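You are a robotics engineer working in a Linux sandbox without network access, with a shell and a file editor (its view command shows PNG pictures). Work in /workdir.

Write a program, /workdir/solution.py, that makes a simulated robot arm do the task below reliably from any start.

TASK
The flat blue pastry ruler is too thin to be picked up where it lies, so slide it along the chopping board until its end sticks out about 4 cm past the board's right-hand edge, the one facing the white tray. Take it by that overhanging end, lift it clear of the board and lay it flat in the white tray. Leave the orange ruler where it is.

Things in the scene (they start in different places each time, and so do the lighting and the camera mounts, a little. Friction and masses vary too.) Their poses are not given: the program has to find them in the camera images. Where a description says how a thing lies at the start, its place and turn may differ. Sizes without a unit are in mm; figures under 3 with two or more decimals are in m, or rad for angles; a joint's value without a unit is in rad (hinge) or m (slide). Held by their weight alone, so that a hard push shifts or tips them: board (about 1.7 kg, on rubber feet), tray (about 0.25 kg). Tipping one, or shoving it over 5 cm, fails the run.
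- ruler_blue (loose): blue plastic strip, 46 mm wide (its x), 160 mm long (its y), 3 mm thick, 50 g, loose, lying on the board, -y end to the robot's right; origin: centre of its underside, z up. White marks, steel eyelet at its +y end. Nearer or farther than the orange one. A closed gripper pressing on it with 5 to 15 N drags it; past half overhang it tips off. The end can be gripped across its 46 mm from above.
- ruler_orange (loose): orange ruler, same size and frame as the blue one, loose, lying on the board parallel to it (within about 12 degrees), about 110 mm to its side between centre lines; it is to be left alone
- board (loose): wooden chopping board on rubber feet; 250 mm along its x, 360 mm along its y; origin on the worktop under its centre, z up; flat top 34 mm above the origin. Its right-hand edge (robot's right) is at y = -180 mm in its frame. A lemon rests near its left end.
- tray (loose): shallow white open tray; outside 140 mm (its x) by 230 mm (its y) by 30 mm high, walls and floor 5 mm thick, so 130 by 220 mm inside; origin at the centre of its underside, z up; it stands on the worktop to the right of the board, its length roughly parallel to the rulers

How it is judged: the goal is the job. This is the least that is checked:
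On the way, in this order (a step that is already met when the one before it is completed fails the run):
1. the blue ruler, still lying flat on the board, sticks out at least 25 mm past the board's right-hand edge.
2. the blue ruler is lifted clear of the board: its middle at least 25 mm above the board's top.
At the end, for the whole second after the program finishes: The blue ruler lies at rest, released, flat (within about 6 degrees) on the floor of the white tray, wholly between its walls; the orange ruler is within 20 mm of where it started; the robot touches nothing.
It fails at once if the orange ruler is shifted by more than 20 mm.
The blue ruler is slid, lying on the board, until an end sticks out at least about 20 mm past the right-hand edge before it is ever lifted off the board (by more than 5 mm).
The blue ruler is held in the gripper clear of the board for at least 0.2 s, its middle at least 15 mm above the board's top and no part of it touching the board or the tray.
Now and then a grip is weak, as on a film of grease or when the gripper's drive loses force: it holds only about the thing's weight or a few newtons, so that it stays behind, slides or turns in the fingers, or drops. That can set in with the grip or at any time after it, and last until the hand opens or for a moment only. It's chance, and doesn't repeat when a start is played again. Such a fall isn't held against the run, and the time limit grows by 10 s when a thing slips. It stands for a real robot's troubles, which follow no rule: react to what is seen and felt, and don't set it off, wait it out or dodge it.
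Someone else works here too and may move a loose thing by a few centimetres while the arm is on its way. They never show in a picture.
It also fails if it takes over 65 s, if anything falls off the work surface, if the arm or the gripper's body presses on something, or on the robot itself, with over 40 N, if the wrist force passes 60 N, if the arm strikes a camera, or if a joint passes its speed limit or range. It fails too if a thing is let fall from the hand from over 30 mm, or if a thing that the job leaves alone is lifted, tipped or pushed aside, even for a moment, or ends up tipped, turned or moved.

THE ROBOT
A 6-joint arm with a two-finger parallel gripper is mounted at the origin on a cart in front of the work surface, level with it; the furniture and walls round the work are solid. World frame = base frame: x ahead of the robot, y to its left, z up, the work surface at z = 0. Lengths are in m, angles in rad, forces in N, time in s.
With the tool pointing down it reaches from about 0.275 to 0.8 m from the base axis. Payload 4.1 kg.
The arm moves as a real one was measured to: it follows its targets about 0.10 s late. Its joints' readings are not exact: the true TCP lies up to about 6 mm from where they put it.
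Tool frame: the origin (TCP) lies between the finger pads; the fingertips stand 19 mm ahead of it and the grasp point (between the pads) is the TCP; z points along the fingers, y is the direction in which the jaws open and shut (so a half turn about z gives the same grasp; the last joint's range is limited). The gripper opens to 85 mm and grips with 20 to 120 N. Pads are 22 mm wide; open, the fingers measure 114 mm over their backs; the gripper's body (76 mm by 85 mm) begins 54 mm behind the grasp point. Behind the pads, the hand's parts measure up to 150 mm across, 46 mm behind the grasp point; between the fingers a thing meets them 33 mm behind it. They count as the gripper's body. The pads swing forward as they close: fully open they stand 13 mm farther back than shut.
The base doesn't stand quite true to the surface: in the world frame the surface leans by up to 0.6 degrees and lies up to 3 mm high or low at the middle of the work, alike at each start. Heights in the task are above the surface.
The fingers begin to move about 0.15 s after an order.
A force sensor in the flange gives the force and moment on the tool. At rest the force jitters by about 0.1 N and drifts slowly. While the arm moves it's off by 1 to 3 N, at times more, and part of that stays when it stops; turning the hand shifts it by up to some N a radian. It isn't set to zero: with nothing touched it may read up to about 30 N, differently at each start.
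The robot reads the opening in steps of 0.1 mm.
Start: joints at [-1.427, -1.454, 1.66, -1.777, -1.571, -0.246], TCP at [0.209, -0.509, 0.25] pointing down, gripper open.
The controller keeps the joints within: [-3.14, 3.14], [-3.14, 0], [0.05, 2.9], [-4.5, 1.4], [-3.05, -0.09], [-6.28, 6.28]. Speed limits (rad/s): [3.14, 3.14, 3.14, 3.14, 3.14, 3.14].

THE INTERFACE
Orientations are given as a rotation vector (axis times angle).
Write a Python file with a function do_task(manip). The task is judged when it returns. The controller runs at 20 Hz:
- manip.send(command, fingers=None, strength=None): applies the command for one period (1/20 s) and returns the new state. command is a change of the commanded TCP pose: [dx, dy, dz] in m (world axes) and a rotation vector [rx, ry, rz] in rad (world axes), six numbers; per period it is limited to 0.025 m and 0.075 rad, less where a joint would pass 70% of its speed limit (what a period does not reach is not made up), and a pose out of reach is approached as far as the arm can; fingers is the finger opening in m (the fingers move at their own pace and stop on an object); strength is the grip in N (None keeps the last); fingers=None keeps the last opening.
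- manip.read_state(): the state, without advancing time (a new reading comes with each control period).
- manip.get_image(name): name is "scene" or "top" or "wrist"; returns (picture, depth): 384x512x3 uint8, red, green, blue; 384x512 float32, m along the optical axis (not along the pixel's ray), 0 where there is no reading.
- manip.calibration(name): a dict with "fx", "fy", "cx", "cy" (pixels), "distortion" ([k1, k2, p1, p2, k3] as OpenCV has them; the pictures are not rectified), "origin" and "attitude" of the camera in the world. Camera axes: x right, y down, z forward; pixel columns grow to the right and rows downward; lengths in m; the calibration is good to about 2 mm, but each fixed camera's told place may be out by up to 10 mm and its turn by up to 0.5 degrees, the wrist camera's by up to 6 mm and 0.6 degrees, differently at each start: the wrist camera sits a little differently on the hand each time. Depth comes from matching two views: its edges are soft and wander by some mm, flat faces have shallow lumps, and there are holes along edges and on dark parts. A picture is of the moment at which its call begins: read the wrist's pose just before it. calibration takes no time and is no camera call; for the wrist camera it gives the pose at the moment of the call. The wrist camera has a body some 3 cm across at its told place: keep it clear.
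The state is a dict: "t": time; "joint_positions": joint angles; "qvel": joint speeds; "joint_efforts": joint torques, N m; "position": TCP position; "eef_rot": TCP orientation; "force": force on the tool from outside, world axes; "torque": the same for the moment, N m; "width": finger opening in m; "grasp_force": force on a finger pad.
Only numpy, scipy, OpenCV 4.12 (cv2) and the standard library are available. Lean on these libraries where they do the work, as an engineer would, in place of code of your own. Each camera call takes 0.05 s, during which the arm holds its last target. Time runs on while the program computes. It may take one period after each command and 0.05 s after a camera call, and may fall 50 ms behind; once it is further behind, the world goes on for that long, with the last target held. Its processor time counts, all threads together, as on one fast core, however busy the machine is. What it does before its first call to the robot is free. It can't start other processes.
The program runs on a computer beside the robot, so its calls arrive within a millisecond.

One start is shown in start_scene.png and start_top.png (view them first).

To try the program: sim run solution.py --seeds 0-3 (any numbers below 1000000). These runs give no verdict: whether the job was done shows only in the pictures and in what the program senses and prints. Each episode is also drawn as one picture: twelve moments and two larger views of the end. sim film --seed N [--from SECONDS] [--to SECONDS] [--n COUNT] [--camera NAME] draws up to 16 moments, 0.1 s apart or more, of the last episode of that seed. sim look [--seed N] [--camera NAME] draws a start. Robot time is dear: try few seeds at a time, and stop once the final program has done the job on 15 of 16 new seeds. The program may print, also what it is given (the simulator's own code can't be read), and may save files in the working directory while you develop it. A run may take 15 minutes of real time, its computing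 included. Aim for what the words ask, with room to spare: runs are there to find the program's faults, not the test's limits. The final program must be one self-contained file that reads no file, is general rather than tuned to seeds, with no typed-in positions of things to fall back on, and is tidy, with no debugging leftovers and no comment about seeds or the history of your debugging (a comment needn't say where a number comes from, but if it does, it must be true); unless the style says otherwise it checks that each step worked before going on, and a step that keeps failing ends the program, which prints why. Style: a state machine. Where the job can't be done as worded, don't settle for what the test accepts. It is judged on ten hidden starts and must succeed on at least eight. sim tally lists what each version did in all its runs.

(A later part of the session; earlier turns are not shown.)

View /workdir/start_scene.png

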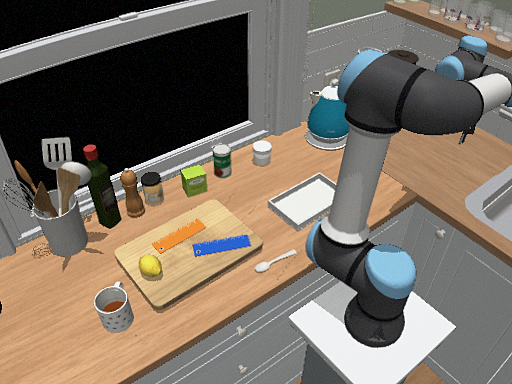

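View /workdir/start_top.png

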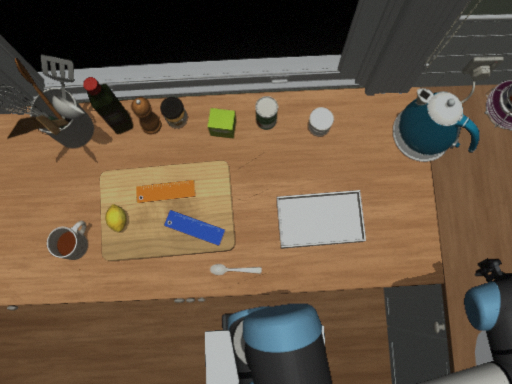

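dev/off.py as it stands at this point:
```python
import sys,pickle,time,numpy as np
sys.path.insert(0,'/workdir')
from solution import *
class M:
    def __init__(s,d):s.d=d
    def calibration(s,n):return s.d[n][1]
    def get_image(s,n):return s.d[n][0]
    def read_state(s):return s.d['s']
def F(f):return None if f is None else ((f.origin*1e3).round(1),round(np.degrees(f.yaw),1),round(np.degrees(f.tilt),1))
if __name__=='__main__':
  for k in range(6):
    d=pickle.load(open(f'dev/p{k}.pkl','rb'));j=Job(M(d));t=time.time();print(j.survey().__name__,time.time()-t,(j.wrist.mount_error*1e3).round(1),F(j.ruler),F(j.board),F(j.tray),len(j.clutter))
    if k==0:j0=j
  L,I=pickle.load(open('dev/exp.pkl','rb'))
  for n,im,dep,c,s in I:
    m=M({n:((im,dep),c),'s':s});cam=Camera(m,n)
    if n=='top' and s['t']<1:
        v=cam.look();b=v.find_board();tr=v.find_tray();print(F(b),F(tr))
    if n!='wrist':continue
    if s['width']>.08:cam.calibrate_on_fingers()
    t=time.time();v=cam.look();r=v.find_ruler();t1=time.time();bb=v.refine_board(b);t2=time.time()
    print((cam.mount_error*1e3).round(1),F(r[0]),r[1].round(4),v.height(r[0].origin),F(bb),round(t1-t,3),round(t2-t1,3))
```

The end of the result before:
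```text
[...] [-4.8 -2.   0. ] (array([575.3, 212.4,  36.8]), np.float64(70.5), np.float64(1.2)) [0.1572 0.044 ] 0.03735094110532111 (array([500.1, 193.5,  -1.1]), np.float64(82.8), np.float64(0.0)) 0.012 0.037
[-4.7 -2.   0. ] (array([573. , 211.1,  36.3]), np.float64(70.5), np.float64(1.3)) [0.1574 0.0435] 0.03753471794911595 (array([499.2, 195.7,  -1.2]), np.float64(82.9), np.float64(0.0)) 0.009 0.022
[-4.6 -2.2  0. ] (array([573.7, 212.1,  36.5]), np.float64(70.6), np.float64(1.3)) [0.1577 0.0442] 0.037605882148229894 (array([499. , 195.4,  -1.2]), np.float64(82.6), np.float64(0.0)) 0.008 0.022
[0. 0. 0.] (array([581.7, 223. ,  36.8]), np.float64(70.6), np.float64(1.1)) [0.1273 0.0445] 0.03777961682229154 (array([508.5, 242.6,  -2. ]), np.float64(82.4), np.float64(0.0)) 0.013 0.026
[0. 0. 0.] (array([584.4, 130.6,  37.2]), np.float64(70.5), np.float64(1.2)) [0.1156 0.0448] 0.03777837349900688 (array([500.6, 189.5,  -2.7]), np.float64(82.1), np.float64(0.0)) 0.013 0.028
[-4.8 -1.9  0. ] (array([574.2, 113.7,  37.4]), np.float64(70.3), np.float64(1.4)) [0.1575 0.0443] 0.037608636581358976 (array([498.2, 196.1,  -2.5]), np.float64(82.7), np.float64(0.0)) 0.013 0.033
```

```bash
cd /workdir; cat > dev/tail.py <<'E'

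_real=do_task
def do_task(manip):
    import pickle,os,time
    L=[];I=[]
    class W:
        def send(s,c,f=None,st=None):
            c,f,st=HOOK(s,c,f,st) if 'HOOK' in globals() else (c,f,st)
            r=manip.send(c,f,st);L.append(r);return r
        def read_state(s):return manip.read_state()
        def calibration(s,n):return manip.calibration(n)
        def get_image(s,n):
            c=manip.calibration(n);st=manip.read_state();r=manip.get_image(n);I.append((n,r[0],r[1],c,st));return r
    global JOB
    JOB=Job(W())
    try: JOB.run()
    except GiveUp as e: print('giving up',e)
    finally:
        print('mount',JOB.wrist.mount_error.round(4),'zerr',round(JOB.z_error,4))
        name=f'/workdir/dev/rec_{int(time.time()*1000)%10**8}.pkl';print(name)
        pickle.dump((L,I),open(name,'wb'))
E
cat solution.py dev/tail.py > dev/rec.py; sim run dev/rec.py --seeds 0-2
```

```text
seed 0: ran (26.5 s)
  peaks (forces smoothed over 0.04 s; joint_speed as a share of its limit): {'wrist_N': 13.51, 'joint_speed': 0.32}
  printed:
      0.0 s  survey
      0.0 s  inspect
      3.1 s    on the board, overhang -130 mm, skew 11.7 deg
      3.1 s  slide
     11.2 s  inspect
     11.8 s    on the board, overhang 41 mm, skew 1.0 deg
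     11.8 s  grasp
     15.3 s  lift
     17.2 s  carry
     19.9 s  place
     24.4 s  inspect
     25.1 s    24 mm from the tray's nearest wall, top 8 mm high, tilted 1.3 deg
     25.1 s  done: the ruler lies flat in the tray
    mount [-0.0047 -0.0022  0.    ] zerr -0.0009
    /workdir/dev/rec_17223390.pkl
seed 1: ran (22.1 s)
  peaks (forces smoothed over 0.04 s; joint_speed as a share of its limit): {'wrist_N': 15.31, 'joint_speed': 0.23}
  printed:
      0.0 s  survey
      0.0 s  inspect
      3.8 s    on the board, overhang -45 mm, skew 5.7 deg
      3.8 s  slide
      9.6 s  inspect
     10.2 s    on the board, overhang 39 mm, skew 1.0 deg
     10.2 s  grasp
     13.7 s  lift
     14.6 s  carry
     16.6 s  place
     19.9 s  inspect
     20.8 s    29 mm from the tray's nearest wall, top 8 mm high, tilted 1.5 deg
     20.8 s  done: the ruler lies flat in the tray
    mount [-0.0036  0.004   0.    ] zerr 0.0007
    /workdir/dev/rec_17208982.pkl
seed 2: ran (44.4 s)
  peaks (forces smoothed over 0.04 s; joint_speed as a share of its limit): {'wrist_N': 15.14, 'joint_speed': 0.42}
  printed:
      0.0 s  survey
      0.0 s  inspect
      3.8 s    on the board, overhang -78 mm, skew 11.2 deg
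      3.8 s  slide
     10.7 s  inspect
     11.4 s    on the board, overhang 41 mm, skew 4.9 deg
     11.4 s  grasp
     14.8 s  lift
     15.2 s  put_back
     16.6 s    the ruler slipped and was put back
     16.9 s  inspect
     17.6 s    on the board, overhang 25 mm, skew 65.6 deg
     17.6 s  slide
     23.4 s  inspect
     24.1 s    on the board, overhang 14 mm, skew 63.0 deg
     24.1 s  slide
     29.6 s  inspect
     30.4 s    on the board, overhang 12 mm, skew 62.1 deg
     30.4 s  slide
     36.0 s  inspect
     36.8 s    on the board, overhang 12 mm, skew 62.0 deg
     36.8 s  slide
     42.4 s  inspect
     43.0 s    on the board, overhang 11 mm, skew 61.3 deg
    giving up 'slide' keeps failing
    mount [-0.0057 -0.0006  0.    ] zerr 0.0011
    /workdir/dev/rec_17265170.pkl
seed 0 drawn, picture: /workdir/pics/film_10_0.png
seed 1 drawn, picture: /workdir/pics/film_10_1.png
seed 2 drawn, picture: /workdir/pics/film_10_2.png
3 run
```

View /workdir/pics/film_10_0.png

```bash
cd /workdir; cat > dev/show.py <<'E'
import sys,pickle,numpy as np,cv2
sys.path.insert(0,'/workdir/dev')
from off import *
L,I=pickle.load(open(sys.argv[1],'rb'));t0,t1=map(float,sys.argv[2:4])
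ims=[]
for n,im,dep,c,s in I:
    if t0<=s['t']<=t1:
        v=Camera(M({n:((im,dep),c),'s':s}),n).look();r=v.find_ruler()
        print(round(s['t'],2),n,s['width'],round(s['grasp_force'],1),F(v.hand),'|',r and (F(r[0]),r[1].round(3)),'|',F(v.ruler_in_hand()))
        a=im[...,::-1].copy();cv2.putText(a,f"{s['t']:.2f}",(5,25),0,.8,(0,0,255),2);ims.append(a)
ims=ims[::(len(ims)-1)//12+1]
while len(ims)%4:ims.append(ims[0]*0)
cv2.imwrite('dev/a.png',np.vstack([np.hstack(ims[i:i+4]) for i in range(0,len(ims),4)]))
if len(sys.argv)>4:
    for s in L:
        if float(sys.argv[4])<=s['t']<=float(sys.argv[5]):print(round(s['t'],2),(s['position']*1e3).round(1),s['force'].round(1),s['torque'].round(2),s['width'],round(s['grasp_force'],1))
E
sed -i 's/round(np.degrees(f.yaw),1),round(np.degrees(f.tilt),1))/round(float(np.degrees(f.yaw)),1),round(float(np.degrees(f.tilt)),1))/; s/((f.origin\*1e3).round(1)/((f.origin*1e3).round(1).tolist()/' dev/off.py
python3 dev/show.py dev/rec_17265170.pkl 10 31 13.5 17; sim film --seed 2 --from 14 --to 17.5 --n 12
```

View /workdir/dev/a.png

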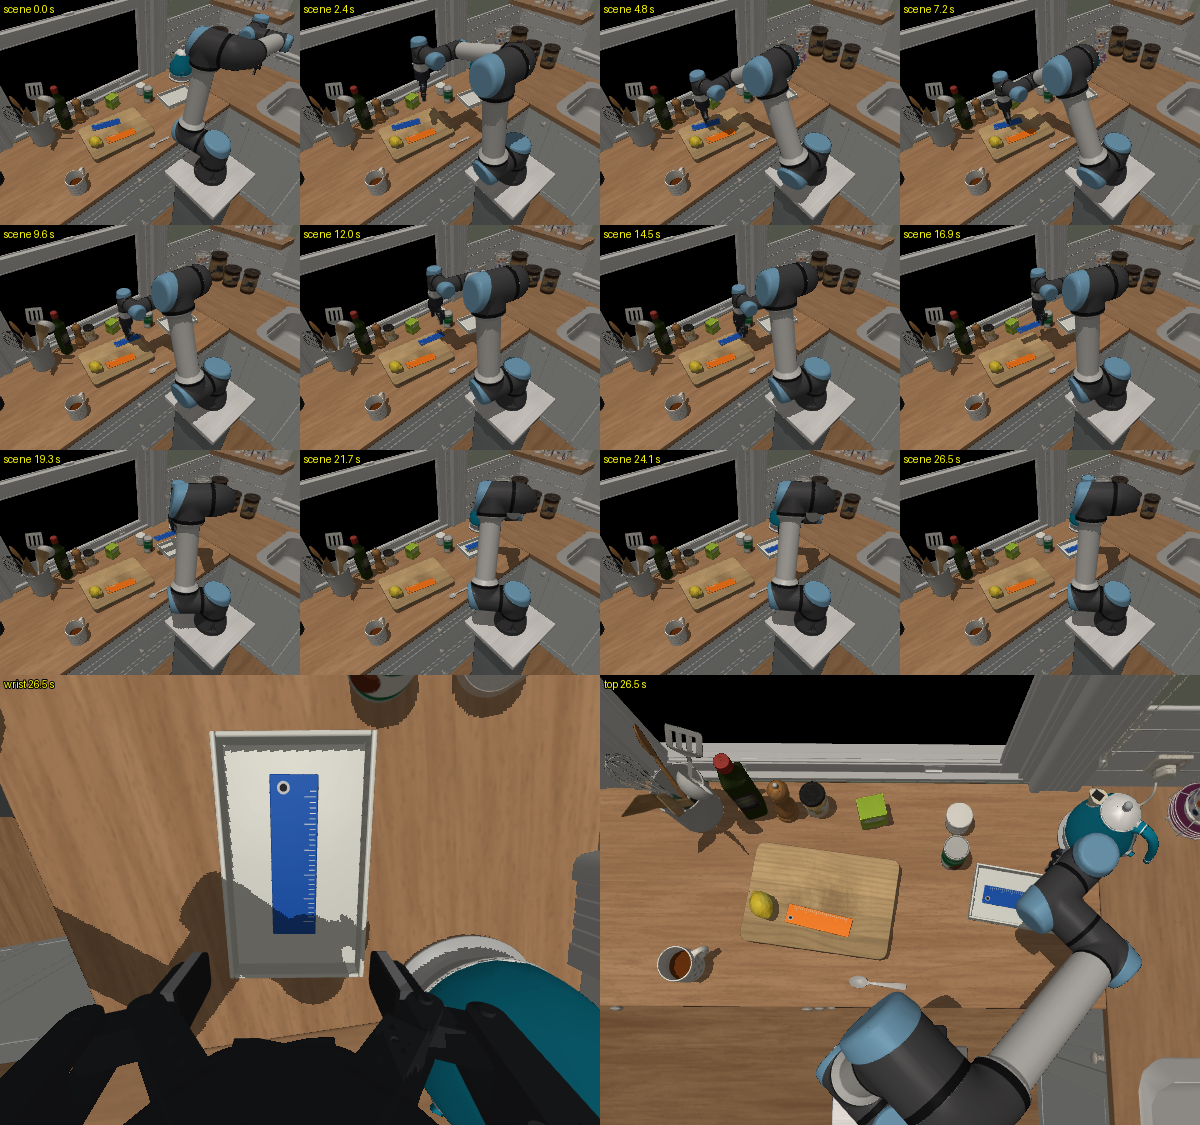

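```text
11.4 wrist 0.078975 0.0 ([545.3, -76.8, 160.0], 83.6, 0.0) | (([549.7, -38.8, 36.1], 78.3, 1.4), array([0.158, 0.045])) | None
12.5 wrist 0.063999 0.0 ([537.2, -93.7, 62.0], 78.3, 0.0) | (([548.2, -41.7, 35.8], 78.1, 1.4), array([0.149, 0.045])) | ([58.5, -0.2, -26.3], -0.3, 1.4)
14.85 wrist 0.043758 50.2 ([537.3, -93.8, 47.8], 78.3, 0.0) | (([547.9, -44.7, 36.2], 78.5, 1.0), array([0.144, 0.046])) | ([58.4, -0.4, -11.6], 0.1, 1.0)
15.05 wrist 0.045279 15.8 ([537.1, -93.7, 50.0], 78.3, 0.0) | (([548.0, -43.8, 37.0], 78.6, 2.2), array([0.145, 0.046])) | ([58.7, -0.6, -13.2], 0.2, 2.2)
15.25 wrist 0.045396 11.4 ([537.1, -93.7, 62.7], 78.3, 0.0) | (([549.1, -41.9, 44.1], 77.8, 7.6), array([0.15 , 0.047])) | ([57.9, -1.4, -19.1], -0.5, 7.6)
15.3 wrist 0.040482 0.0 ([537.3, -93.8, 67.8], 78.3, 0.0) | (([547.9, -41.8, 42.3], 77.7, 15.5), array([0.152, 0.046])) | ([57.1, 0.1, -25.5], -0.6, 15.5)
17.65 wrist 0.084942 0.0 ([542.1, -70.2, 160.0], 78.5, 0.0) | (([558.5, -70.7, 37.0], 17.6, 1.5), array([0.157, 0.045])) | None
19.9 wrist 0.0 0.0 ([559.1, -65.0, 67.8], 17.6, 0.0) | (([578.4, -58.7, 37.0], 17.8, 1.5), array([0.107, 0.046])) | None
24.1 wrist 0.078975 0.0 ([553.7, -72.4, 160.0], 83.2, 0.0) | (([560.7, -54.6, 36.6], 21.5, 1.5), array([0.158, 0.045])) | None
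26.35 wrist 0.0 0.0 ([560.7, -48.8, 67.1], 21.5, 0.0) | (([580.0, -41.0, 36.7], 21.3, 1.6), array([0.107, 0.045])) | None
30.35 wrist 0.078975 0.0 ([556.5, -70.5, 160.0], 84.5, 0.0) | (([561.3, -51.9, 36.6], 22.1, 1.5), array([0.158, 0.045])) | None
13.5 [537.3 -93.7  55.2] [ -3.5  -0.7 -12.7] [ 0.06  0.14 -0.03] 0.063999 0.0
13.55 [537.3 -93.7  54.8] [ -3.7  -0.6 -13. ] [ 0.05  0.13 -0.03] 0.063999 0.0
13.6 [537.3 -93.7  54.4] [ -3.7  -0.8 -12.9] [ 0.05  0.16 -0.03] 0.063999 0.0
13.65 [537.3 -93.7  54. ] [ -2.9  -0.3 -12.8] [ 0.06  0.16 -0.02] 0.063999 0.0
13.7 [537.3 -93.8  53.6] [ -3.1  -0.7 -13.2] [ 0.06  0.15 -0.02] 0.063999 0.0
13.75 [537.3 -93.7  53.2] [ -3.1  -0.4 -13.2] [ 0.06  0.15 -0.02] 0.063999 0.0
13.8 [537.3 -93.7  52.8] [ -3.1  -0.7 -13.3] [ 0.06  0.16 -0.02] 0.063999 0.0
13.85 [537.3 -93.8  52.4] [ -3.   -1.1 -13.1] [ 0.07  0.15 -0.03] 0.063999 0.0
13.9 [537.3 -93.7  52. ] [ -2.7  -0.5 -13. ] [ 0.06  0.15 -0.01] 0.063999 0.0
13.95 [537.3 -93.8  51.6] [ -3.2  -0.5 -13.2] [ 0.06  0.15 -0.02] 0.063999 0.0
14.0 [537.3 -93.7  51.2] [ -3.4  -0.8 -13.4] [ 0.07  0.15 -0.03] 0.063999 0.0
14.05 [537.3 -93.8  50.8] [ -3.   -0.3 -13. ] [ 0.06  0.15 -0.02] 0.063999 0.0
14.1 [537.3 -93.7  50.4] [ -2.9  -0.6 -13. ] [ 0.06  0.15 -0.02] 0.063999 0.0
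14.15 [537.3 -93.7  50. ] [ -2.9  -0.4 -12.9] [ 0.06  0.16 -0.02] 0.063999 0.0
14.2 [537.3 -93.7  49.6] [ -3.1  -0.6 -12.9] [ 0.06  0.14 -0.02] 0.063999 0.0
14.25 [537.3 -93.7  49.2] [ -2.9  -0.4 -13.1] [ 0.07  0.15 -0.02] 0.063999 0.0
14.3 [537.3 -93.7  48.8] [ -3.   -0.  -12.8] [ 0.06  0.16 -0.02] 0.063999 0.0
14.35 [537.3 -93.7  48.4] [ -3.4  -0.5 -12.9] [ 0.06  0.14 -0.03] 0.063999 0.0
14.4 [537.3 -93.7  48. ] [ -3.1  -0.6 -13. ] [ 0.05  0.14 -0.03] 0.063999 0.0
14.45 [537.3 -93.7  47.8] [ -3.1  -0.3 -13. ] [ 0.06  0.15 -0.03] 0.063999 0.0
14.5 [537.3 -93.7  47.7] [ -3.3  -0.7 -13. ] [ 0.07  0.16 -0.01] 0.063999 0.0
14.55 [537.3 -93.8  47.7] [ -3.3  -0.4 -13.1] [ 0.06  0.16 -0.01] 0.063999 0.0
14.6 [537.3 -93.7  47.7] [ -3.   -0.4 -13. ] [ 0.06  0.15 -0.03] 0.063999 0.0
14.65 [537.3 -93.7  47.7] [ -3.   -0.7 -12.9] [ 0.06  0.14 -0.03] 0.058149 0.0
14.7 [537.3 -93.7  47.7] [ -3.1  -0.4 -12.9] [ 0.06  0.15 -0.02] 0.050894999999999996 0.0
14.75 [537.3 -93.8  47.7] [-4.5 -0.8 -9.3] [0.13 0.58 0.02] 0.043875 53.2
14.8 [537.3 -93.8  47.8] [-5.3 -0.  -9.4] [0.24 0.66 0.03] 0.043875 50.2
14.85 [537.3 -93.8  47.8] [-5.3 -0.1 -9.4] [0.22 0.64 0.03] 0.043758 50.2
14.95 [537.3 -93.8  47.9] [ -3.9  -0.3 -12.5] [ 0.01  0.29 -0.  ] 0.043758 50.8
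15.0 [537.2 -93.7  48.3] [ -3.8  -0.  -13.9] [0.09 0.2  0.  ] 0.044109 43.1
15.05 [537.1 -93.7  50. ] [ -3.3   0.  -14.2] [ 0.08  0.16 -0.01] 0.045279 15.8
15.15 [537.3 -93.7  55.2] [ -3.5  -0.3 -14.1] [ 0.09  0.15 -0.02] 0.045396 14.3
15.2 [537.1 -93.7  58.2] [ -3.1   0.4 -15.2] [ 0.1   0.15 -0.03] 0.045396 14.0
15.25 [537.1 -93.7  62.7] [ -4.    0.1 -14.8] [ 0.11  0.16 -0.02] 0.045396 11.4
15.4 [537.5 -93.8  72. ] [ -3.   -0.6 -12.2] [ 0.07  0.15 -0.02] 0.024687 0.0
15.45 [537.5 -93.8  71.9] [ -3.   -0.7 -12.1] [ 0.07  0.16 -0.02] 0.016614 0.0
15.5 [537.4 -93.8  70.8] [ -3.6   0.1 -12.3] [ 0.07  0.14 -0.02] 0.008541 0.0
15.55 [537.4 -93.8  68.8] [ -3.5  -0.3 -12.2] [ 0.06  0.14 -0.02] 0.001053 0.0
15.6 [537.4 -93.8  65.9] [ -3.8  -0.7 -12.5] [ 0.06  0.15 -0.02] 0.0 0.0
15.65 [537.3 -93.8  62.6] [ -3.1  -0.2 -12.8] [ 0.06  0.13 -0.02] 0.0 0.0
15.7 [537.3 -93.8  59. ] [ -3.2  -0.7 -12.3] [ 0.07  0.14 -0.03] 0.0 0.0
15.75 [537.3 -93.8  55.6] [-4.5 -1.5 -9.8] [-0.35  0.25 -0.03] 0.0 1.6
15.8 [537.3 -93.9  52.6] [ -3.4  -1.2 -11.4] [-0.3   0.19 -0.02] 0.0 0.8
15.85 [537.3 -93.9  50.3] [ -3.2  -0.3 -11.6] [ 0.03  0.04 -0.04] -0.0 0.5
15.9 [537.2 -93.8  48.7] [ -3.    0.2 -12.2] [ 0.06  0.13 -0.02] -0.0 0.4
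15.95 [537.2 -93.8  48. ] [ -3.3  -0.6 -11.6] [ 0.08  0.15 -0.02] -0.0 0.5
16.0 [537.3 -93.8  47.8] [ -3.8  -0.5 -11.3] [ 0.07  0.17 -0.02] 0.0 0.6
16.05 [537.4 -93.9  47.8] [ -2.8  -1.5 -11.1] [-0.23 -0.06 -0.02] 0.005967 0.7
16.1 [537.4 -93.9  47.8] [ -3.1  -1.2 -11.4] [-0.17  0.01 -0.02] 0.013338 0.6
16.15 [537.4 -93.9  47.8] [ -3.1  -1.2 -11.4] [-0.15  0.03 -0.02] 0.020826 0.6
16.2 [537.4 -93.9  47.8] [ -3.3  -0.9 -11.2] [-0.1   0.07 -0.02] 0.028314 0.6
16.25 [537.4 -93.8  47.8] [ -3.2  -0.9 -11.5] [-0.08  0.08 -0.02] 0.035802 0.5
16.3 [537.4 -93.8  47.8] [ -3.1  -0.9 -11.4] [-0.05  0.07 -0.03] 0.04329 0.4
16.35 [537.4 -93.8  47.8] [ -2.8  -0.6 -11.7] [-0.01  0.07 -0.02] 0.050661 0.3
16.4 [537.3 -93.8  47.8] [ -2.8  -0.6 -12.1] [ 0.01  0.05 -0.02] 0.058032 0.3
16.45 [537.3 -93.8  47.8] [ -3.1  -0.7 -12.3] [ 0.01  0.05 -0.03] 0.059904 0.2
16.5 [537.3 -93.8  47.8] [ -2.6  -0.8 -12.2] [-0.    0.04 -0.02] 0.060021 0.2
16.55 [537.3 -93.8  47.8] [ -2.6  -0.7 -12. ] [-0.    0.03 -0.02] 0.060021 0.2
16.6 [537.3 -93.8  47.8] [ -3.1  -0.8 -12.5] [-0.01  0.06 -0.01] 0.060021 0.2
16.65 [537.2 -93.7  48.6] [ -2.9  -0.9 -13.5] [ 0.02  0.08 -0.03] 0.060021 0.1
16.7 [537.1 -93.7  50.9] [ -3.7  -0.4 -13.8] [ 0.13  0.14 -0.03] 0.060021 0.1
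16.75 [537.1 -93.7  55.1] [ -4.   -1.2 -13.7] [ 0.07  0.16 -0.03] 0.060021 0.0
16.8 [537.1 -93.7  60.6] [ -4.   -0.6 -14.2] [ 0.06  0.16 -0.03] 0.060021 0.0
16.85 [537.2 -93.7  66.8] [ -3.   -1.  -13.3] [ 0.07  0.16 -0.03] 0.060021 0.0
16.9 [537.3 -93.8  72.7] [ -3.8  -1.2 -11. ] [ 0.06  0.16 -0.02] 0.060021 0.0
16.95 [537.4 -93.8  77.7] [ -2.8  -1.  -12.5] [ 0.07  0.15 -0.03] 0.060021 0.0
17.0 [537.5 -93.7  80.9] [ -2.9  -1.2 -13.9] [ 0.04  0.16 -0.02] 0.060021 0.0
picture: /workdir/pics/part_0_2.png
```

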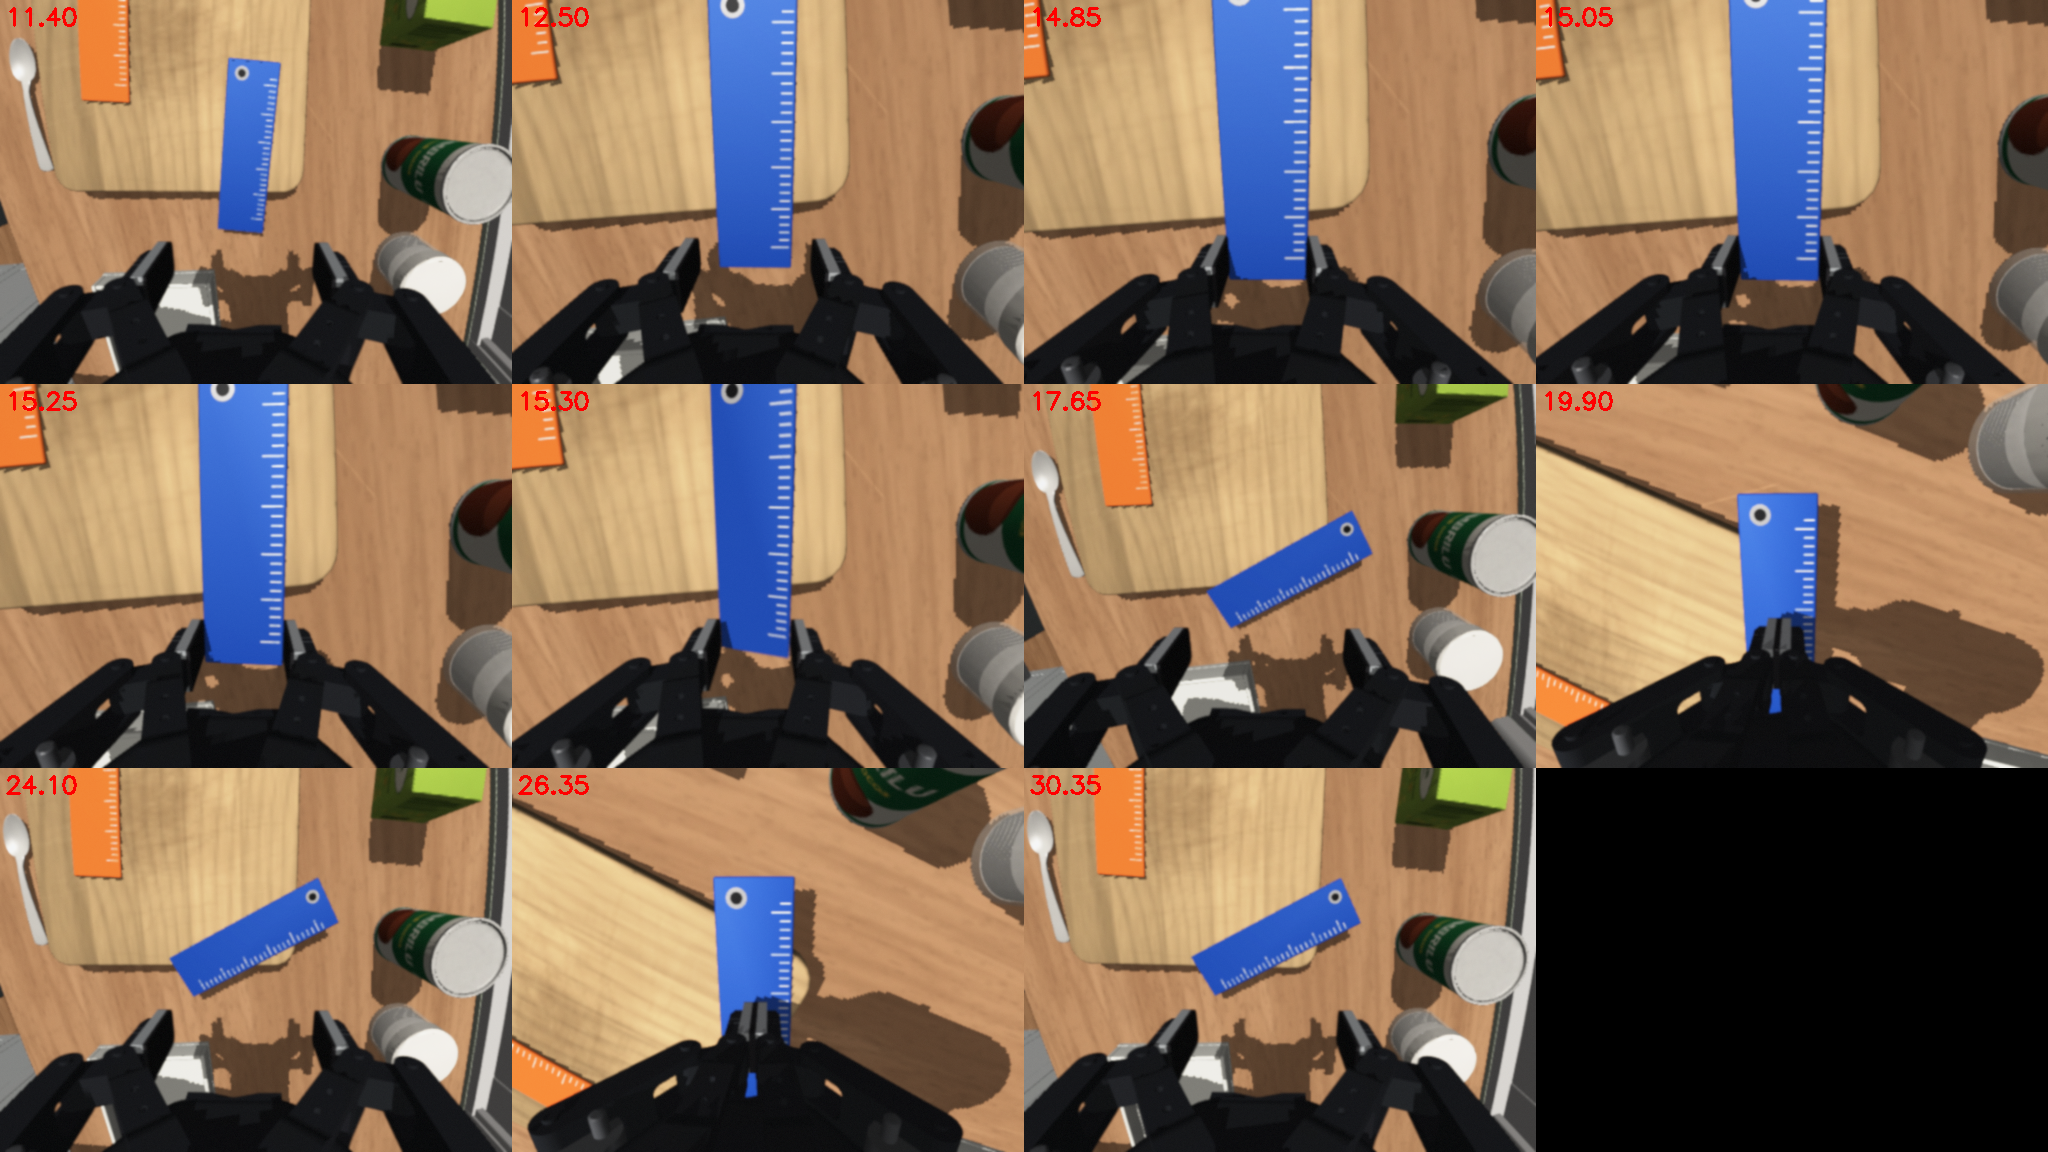

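```bash
cd /workdir; python3 dev/show.py dev/rec_17208982.pkl 13 21 13.4 14.1; python3 dev/show.py dev/rec_17223390.pkl 15 26 | cut -c1-200 | awk 'NR%3==1'; python3 dev/show.py dev/rec_17208982.pkl 14.5 21 18.6 19.8 | grep -v wrist
```

View /workdir/dev/a.png

```text
13.7 wrist 0.043758 50.2 ([587.7, -80.1, 48.7], 98.6, 0.0) | (([576.5, -30.0, 37.5], 97.9, 0.8), array([0.141, 0.046])) | ([60.7, 3.5, -11.3], -0.6, 0.8)
13.9 wrist 0.043758 50.8 ([587.5, -80.0, 50.8], 98.6, 0.0) | (([576.2, -29.4, 38.5], 98.0, 1.8), array([0.142, 0.046])) | ([60.7, 3.5, -12.6], -0.6, 1.9)
14.1 wrist 0.043758 50.8 ([587.5, -80.0, 63.4], 98.6, 0.0) | (([576.2, -29.5, 51.2], 98.0, 1.8), array([0.142, 0.046])) | ([60.6, 3.6, -12.6], -0.6, 1.8)
14.3 wrist 0.043758 50.8 ([587.6, -80.1, 79.1], 98.6, 0.0) | (([576.3, -29.1, 66.8], 97.9, 1.8), array([0.141, 0.046])) | ([61.4, 3.5, -12.5], -0.6, 1.8)
14.6 wrist 0.043758 50.8 ([587.7, -80.1, 86.3], 98.6, 0.0) | (([576.4, -29.4, 74.0], 98.0, 1.8), array([0.142, 0.046])) | ([60.8, 3.5, -12.6], -0.6, 1.8)
14.8 wrist 0.043758 50.8 ([586.1, -84.9, 86.2], 98.4, 0.0) | (([575.0, -34.2, 74.0], 97.8, 1.8), array([0.142, 0.046])) | ([60.8, 3.5, -12.6], -0.6, 1.8)
15.0 wrist 0.043758 50.8 ([577.7, -112.0, 86.2], 97.4, 0.0) | (([567.5, -60.9, 73.9], 96.8, 1.8), array([0.142, 0.046])) | ([61.2, 3.5, -12.6], -0.6, 1.8)
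15.2 wrist 0.043758 50.8 ([565.8, -150.5, 86.3], 96.0, 0.0) | (([556.7, -99.2, 74.0], 95.5, 1.8), array([0.141, 0.046])) | ([61.2, 3.6, -12.6], -0.5, 1.8)
15.4 wrist 0.043758 50.8 ([556.5, -180.1, 86.2], 94.9, 0.0) | (([548.5, -128.6, 74.0], 94.3, 1.9), array([0.141, 0.046])) | ([61.3, 3.4, -12.6], -0.6, 1.9)
15.55 wrist 0.043758 50.8 ([554.4, -186.9, 86.2], 94.7, 0.0) | (([546.5, -135.4, 73.9], 94.2, 1.8), array([0.142, 0.046])) | ([61.2, 3.6, -12.6], -0.5, 1.8)
15.6 wrist 0.043758 50.8 ([554.3, -187.1, 86.2], 94.7, 0.0) | (([546.5, -135.6, 73.9], 94.1, 1.8), array([0.141, 0.046])) | ([61.2, 3.5, -12.6], -0.6, 1.8)
15.8 wrist 0.043758 50.8 ([554.9, -192.2, 86.3], 94.8, 0.0) | (([547.0, -140.6, 74.0], 94.2, 1.8), array([0.141, 0.046])) | ([61.3, 3.5, -12.6], -0.6, 1.8)
16.0 wrist 0.043758 50.8 ([557.8, -220.8, 86.3], 94.9, 0.0) | (([549.7, -169.3, 74.0], 94.4, 1.8), array([0.141, 0.046])) | ([61.3, 3.6, -12.6], -0.5, 1.9)
16.2 wrist 0.043758 50.8 ([561.8, -261.5, 86.3], 95.1, 0.0) | (([553.6, -210.0, 74.0], 94.5, 1.8), array([0.142, 0.046])) | ([61.2, 3.5, -12.6], -0.6, 1.8)
16.4 wrist 0.043758 50.8 ([564.7, -293.0, 86.2], 95.2, 0.0) | (([556.4, -241.9, 73.9], 94.7, 1.8), array([0.142, 0.046])) | ([60.5, 3.6, -12.6], -0.5, 1.8)
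16.55 wrist 0.043758 50.8 ([565.4, -300.2, 86.1], 95.2, 0.0) | (([557.0, -249.1, 73.9], 94.6, 1.8), array([0.142, 0.046])) | ([60.6, 3.5, -12.6], -0.6, 1.8)
16.6 wrist 0.043758 50.8 ([565.4, -300.4, 86.2], 95.2, 0.0) | (([557.1, -249.3, 73.9], 94.6, 1.8), array([0.142, 0.046])) | ([60.5, 3.5, -12.6], -0.6, 1.8)
20.75 wrist 0.084942 0.0 ([562.5, -275.5, 160.1], 94.8, 0.0) | (([554.3, -241.4, 10.0], 94.8, 1.5), array([0.156, 0.043])) | None
13.4 [587.7 -80.1  48.5] [-4.5  1.7 -3.2] [-0.05  0.01  0.07] 0.063999 0.0
13.45 [587.7 -80.1  48.5] [-4.4  1.5 -3.4] [-0.05  0.01  0.08] 0.063999 0.0
13.5 [587.7 -80.1  48.5] [-4.5  1.7 -3.3] [-0.06 -0.    0.07] 0.058149 0.0
13.55 [587.7 -80.1  48.5] [-4.3  1.8 -3.5] [-0.05  0.02  0.07] 0.050894999999999996 0.0
13.6 [587.7 -80.1  48.5] [-4.9  1.5  0.4] [0.04 0.19 0.07] 0.043875 53.2
13.65 [587.8 -80.1  48.7] [-5.6  2.1  0.1] [0.09 0.35 0.09] 0.043758 50.2
13.7 [587.7 -80.1  48.7] [-5.8  2.1 -0.3] [0.08 0.34 0.08] 0.043758 50.2
13.8 [587.7 -80.1  48.7] [-5.1  2.  -0.9] [0.05 0.2  0.08] 0.043758 50.3
13.85 [587.7 -80.1  49.2] [-4.4  2.1 -5.2] [-0.07 -0.03  0.07] 0.043758 50.8
13.9 [587.5 -80.   50.8] [-4.7  1.9 -5.6] [-0.1   0.01  0.08] 0.043758 50.8
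14.0 [587.7 -80.1  55.9] [-4.2  1.4 -5.2] [-0.11 -0.02  0.08] 0.043758 50.8
14.05 [587.5 -80.   58.9] [-4.4  1.2 -5. ] [-0.1   0.02  0.08] 0.043758 50.8
14.1 [587.5 -80.   63.4] [-4.9  1.7 -5. ] [-0.11  0.01  0.09] 0.043758 50.8
15.3 wrist 0.043758 50.2 ([542.2, -14.3, 47.4], 81.9, 0.0) | (([551.5, 35.1, 37.8], 81.3, 0.6), array([0.142, 0.046])) | ([59.4, -2.2, -9.7], -0.6, 0.6)
15.9 wrist 0.043758 50.8 ([542.0, -14.3, 67.2], 81.8, 0.0) | (([551.4, 35.7, 56.5], 81.2, 1.7), array([0.143, 0.046])) | ([59.5, -2.3, -11.0], -0.6, 1.7)
16.5 wrist 0.043758 50.8 ([542.1, -14.3, 116.8], 81.9, 0.0) | (([551.4, 35.7, 106.1], 81.2, 1.6), array([0.143, 0.046])) | ([59.4, -2.3, -11.0], -0.6, 1.6)
17.2 wrist 0.043758 50.8 ([542.1, -14.3, 143.9], 81.9, 0.0) | (([551.6, 35.7, 133.2], 81.1, 1.6), array([0.143, 0.046])) | ([59.4, -2.4, -10.9], -0.8, 1.6)
17.8 wrist 0.043758 50.8 ([537.5, -65.1, 144.0], 81.6, 0.0) | (([547.2, -15.1, 133.3], 80.9, 1.6), array([0.143, 0.046])) | ([59.4, -2.3, -10.9], -0.6, 1.6)
18.4 wrist 0.043758 50.8 ([526.0, -190.1, 144.0], 80.8, 0.0) | (([536.3, -140.2, 133.2], 80.2, 1.6), array([0.143, 0.046])) | ([59.5, -2.3, -11.0], -0.7, 1.6)
19.0 wrist 0.043758 50.8 ([519.5, -258.1, 143.9], 80.4, 0.0) | (([530.4, -208.3, 133.2], 79.5, 1.6), array([0.143, 0.046])) | ([59.6, -2.6, -11.0], -0.9, 1.6)
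19.45 wrist 0.043758 50.8 ([511.2, -291.7, 144.0], 80.6, 0.0) | (([522.0, -241.9, 133.3], 79.7, 1.6), array([0.143, 0.046])) | ([59.6, -2.6, -11.0], -0.9, 1.6)
19.95 wrist 0.043758 50.8 ([494.9, -355.3, 143.9], 80.8, 0.0) | (([505.3, -305.6, 133.1], 80.1, 1.6), array([0.143, 0.046])) | ([59.4, -2.4, -11.0], -0.7, 1.6)
18.6 [ 564.6 -299.5   27.7] [-4.6  1.8 -4.3] [-0.1   0.02  0.08] 0.043758 50.8
18.65 [ 564.6 -299.5   27.3] [-4.2  1.8 -4.2] [-0.1   0.02  0.07] 0.043758 50.8
18.7 [ 564.6 -299.5   26.9] [-4.   1.8 -4. ] [-0.09  0.01  0.07] 0.043758 50.8
18.75 [ 564.6 -299.5   26.5] [-4.   1.3 -4.1] [-0.1   0.02  0.07] 0.043758 50.8
18.8 [ 564.6 -299.5   26.1] [-4.   1.5 -4.5] [-0.1   0.    0.06] 0.043758 50.8
18.85 [ 564.6 -299.5   25.7] [-4.1  2.1 -1.5] [-0.02  0.07  0.07] 0.043758 52.5
18.9 [ 564.7 -299.6   25.6] [-6.2  3.   4.3] [0.38 0.53 0.1 ] 0.043758 55.4
18.95 [ 564.8 -299.7   25.5] [-6.6  3.6  6.8] [0.5  0.71 0.13] 0.043758 56.9
19.0 [ 564.9 -299.7   25.6] [-6.5  3.3  5.6] [0.45 0.65 0.14] 0.043758 56.2
19.05 [ 564.8 -299.7   25.6] [-4.9  2.4  1.4] [0.12 0.24 0.12] 0.043758 54.0
19.1 [ 564.8 -299.7   25.7] [-3.6  1.4 -2.7] [-0.12 -0.13  0.1 ] 0.043758 51.6
19.15 [ 564.7 -299.6   25.8] [-4.2  0.9 -4.4] [-0.11  0.01  0.07] 0.043758 50.9
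19.2 [ 564.7 -299.6   25.9] [-4.3  1.2 -3.9] [-0.1   0.02  0.07] 0.043758 50.8
19.25 [ 564.7 -299.6   26. ] [-4.1  1.  -3.6] [-0.1   0.01  0.07] 0.043758 50.8
19.3 [ 564.6 -299.6   26. ] [-4.3  1.2 -4.2] [-0.1   0.02  0.07] 0.043758 50.8
19.35 [ 564.7 -299.6   26. ] [-4.1  1.5 -3.5] [-0.06  0.03  0.08] 0.049608 0.0
19.4 [ 564.7 -299.6   26.1] [-3.8  1.3 -3.6] [-0.06  0.02  0.07] 0.056861999999999996 0.0
19.45 [ 564.7 -299.6   26.1] [-3.9  0.9 -3.5] [-0.05  0.03  0.07] 0.059904 0.0
19.5 [ 564.7 -299.6   26.1] [-4.2  1.3 -3.4] [-0.07  0.02  0.06] 0.060021 0.0
19.55 [ 564.7 -299.6   26.1] [-3.9  1.4 -3.7] [-0.06  0.01  0.06] 0.060021 0.0
19.6 [ 564.6 -299.6   26.1] [-4.1  1.3 -3.7] [-0.05  0.02  0.07] 0.060021 0.0
19.65 [ 564.6 -299.5   26.9] [-4.5  1.5 -4.4] [-0.06  0.03  0.07] 0.060021 0.0
19.7 [ 564.5 -299.5   29.2] [-5.1  0.9 -4.6] [-0.06  0.03  0.09] 0.060021 0.0
19.75 [ 564.5 -299.5   33.4] [-4.6  0.8 -4.9] [-0.08  0.02  0.08] 0.060021 0.0
19.8 [ 564.5 -299.5   39. ] [-3.2  1.  -4.5] [-0.07  0.02  0.08] 0.060021 0.0
```

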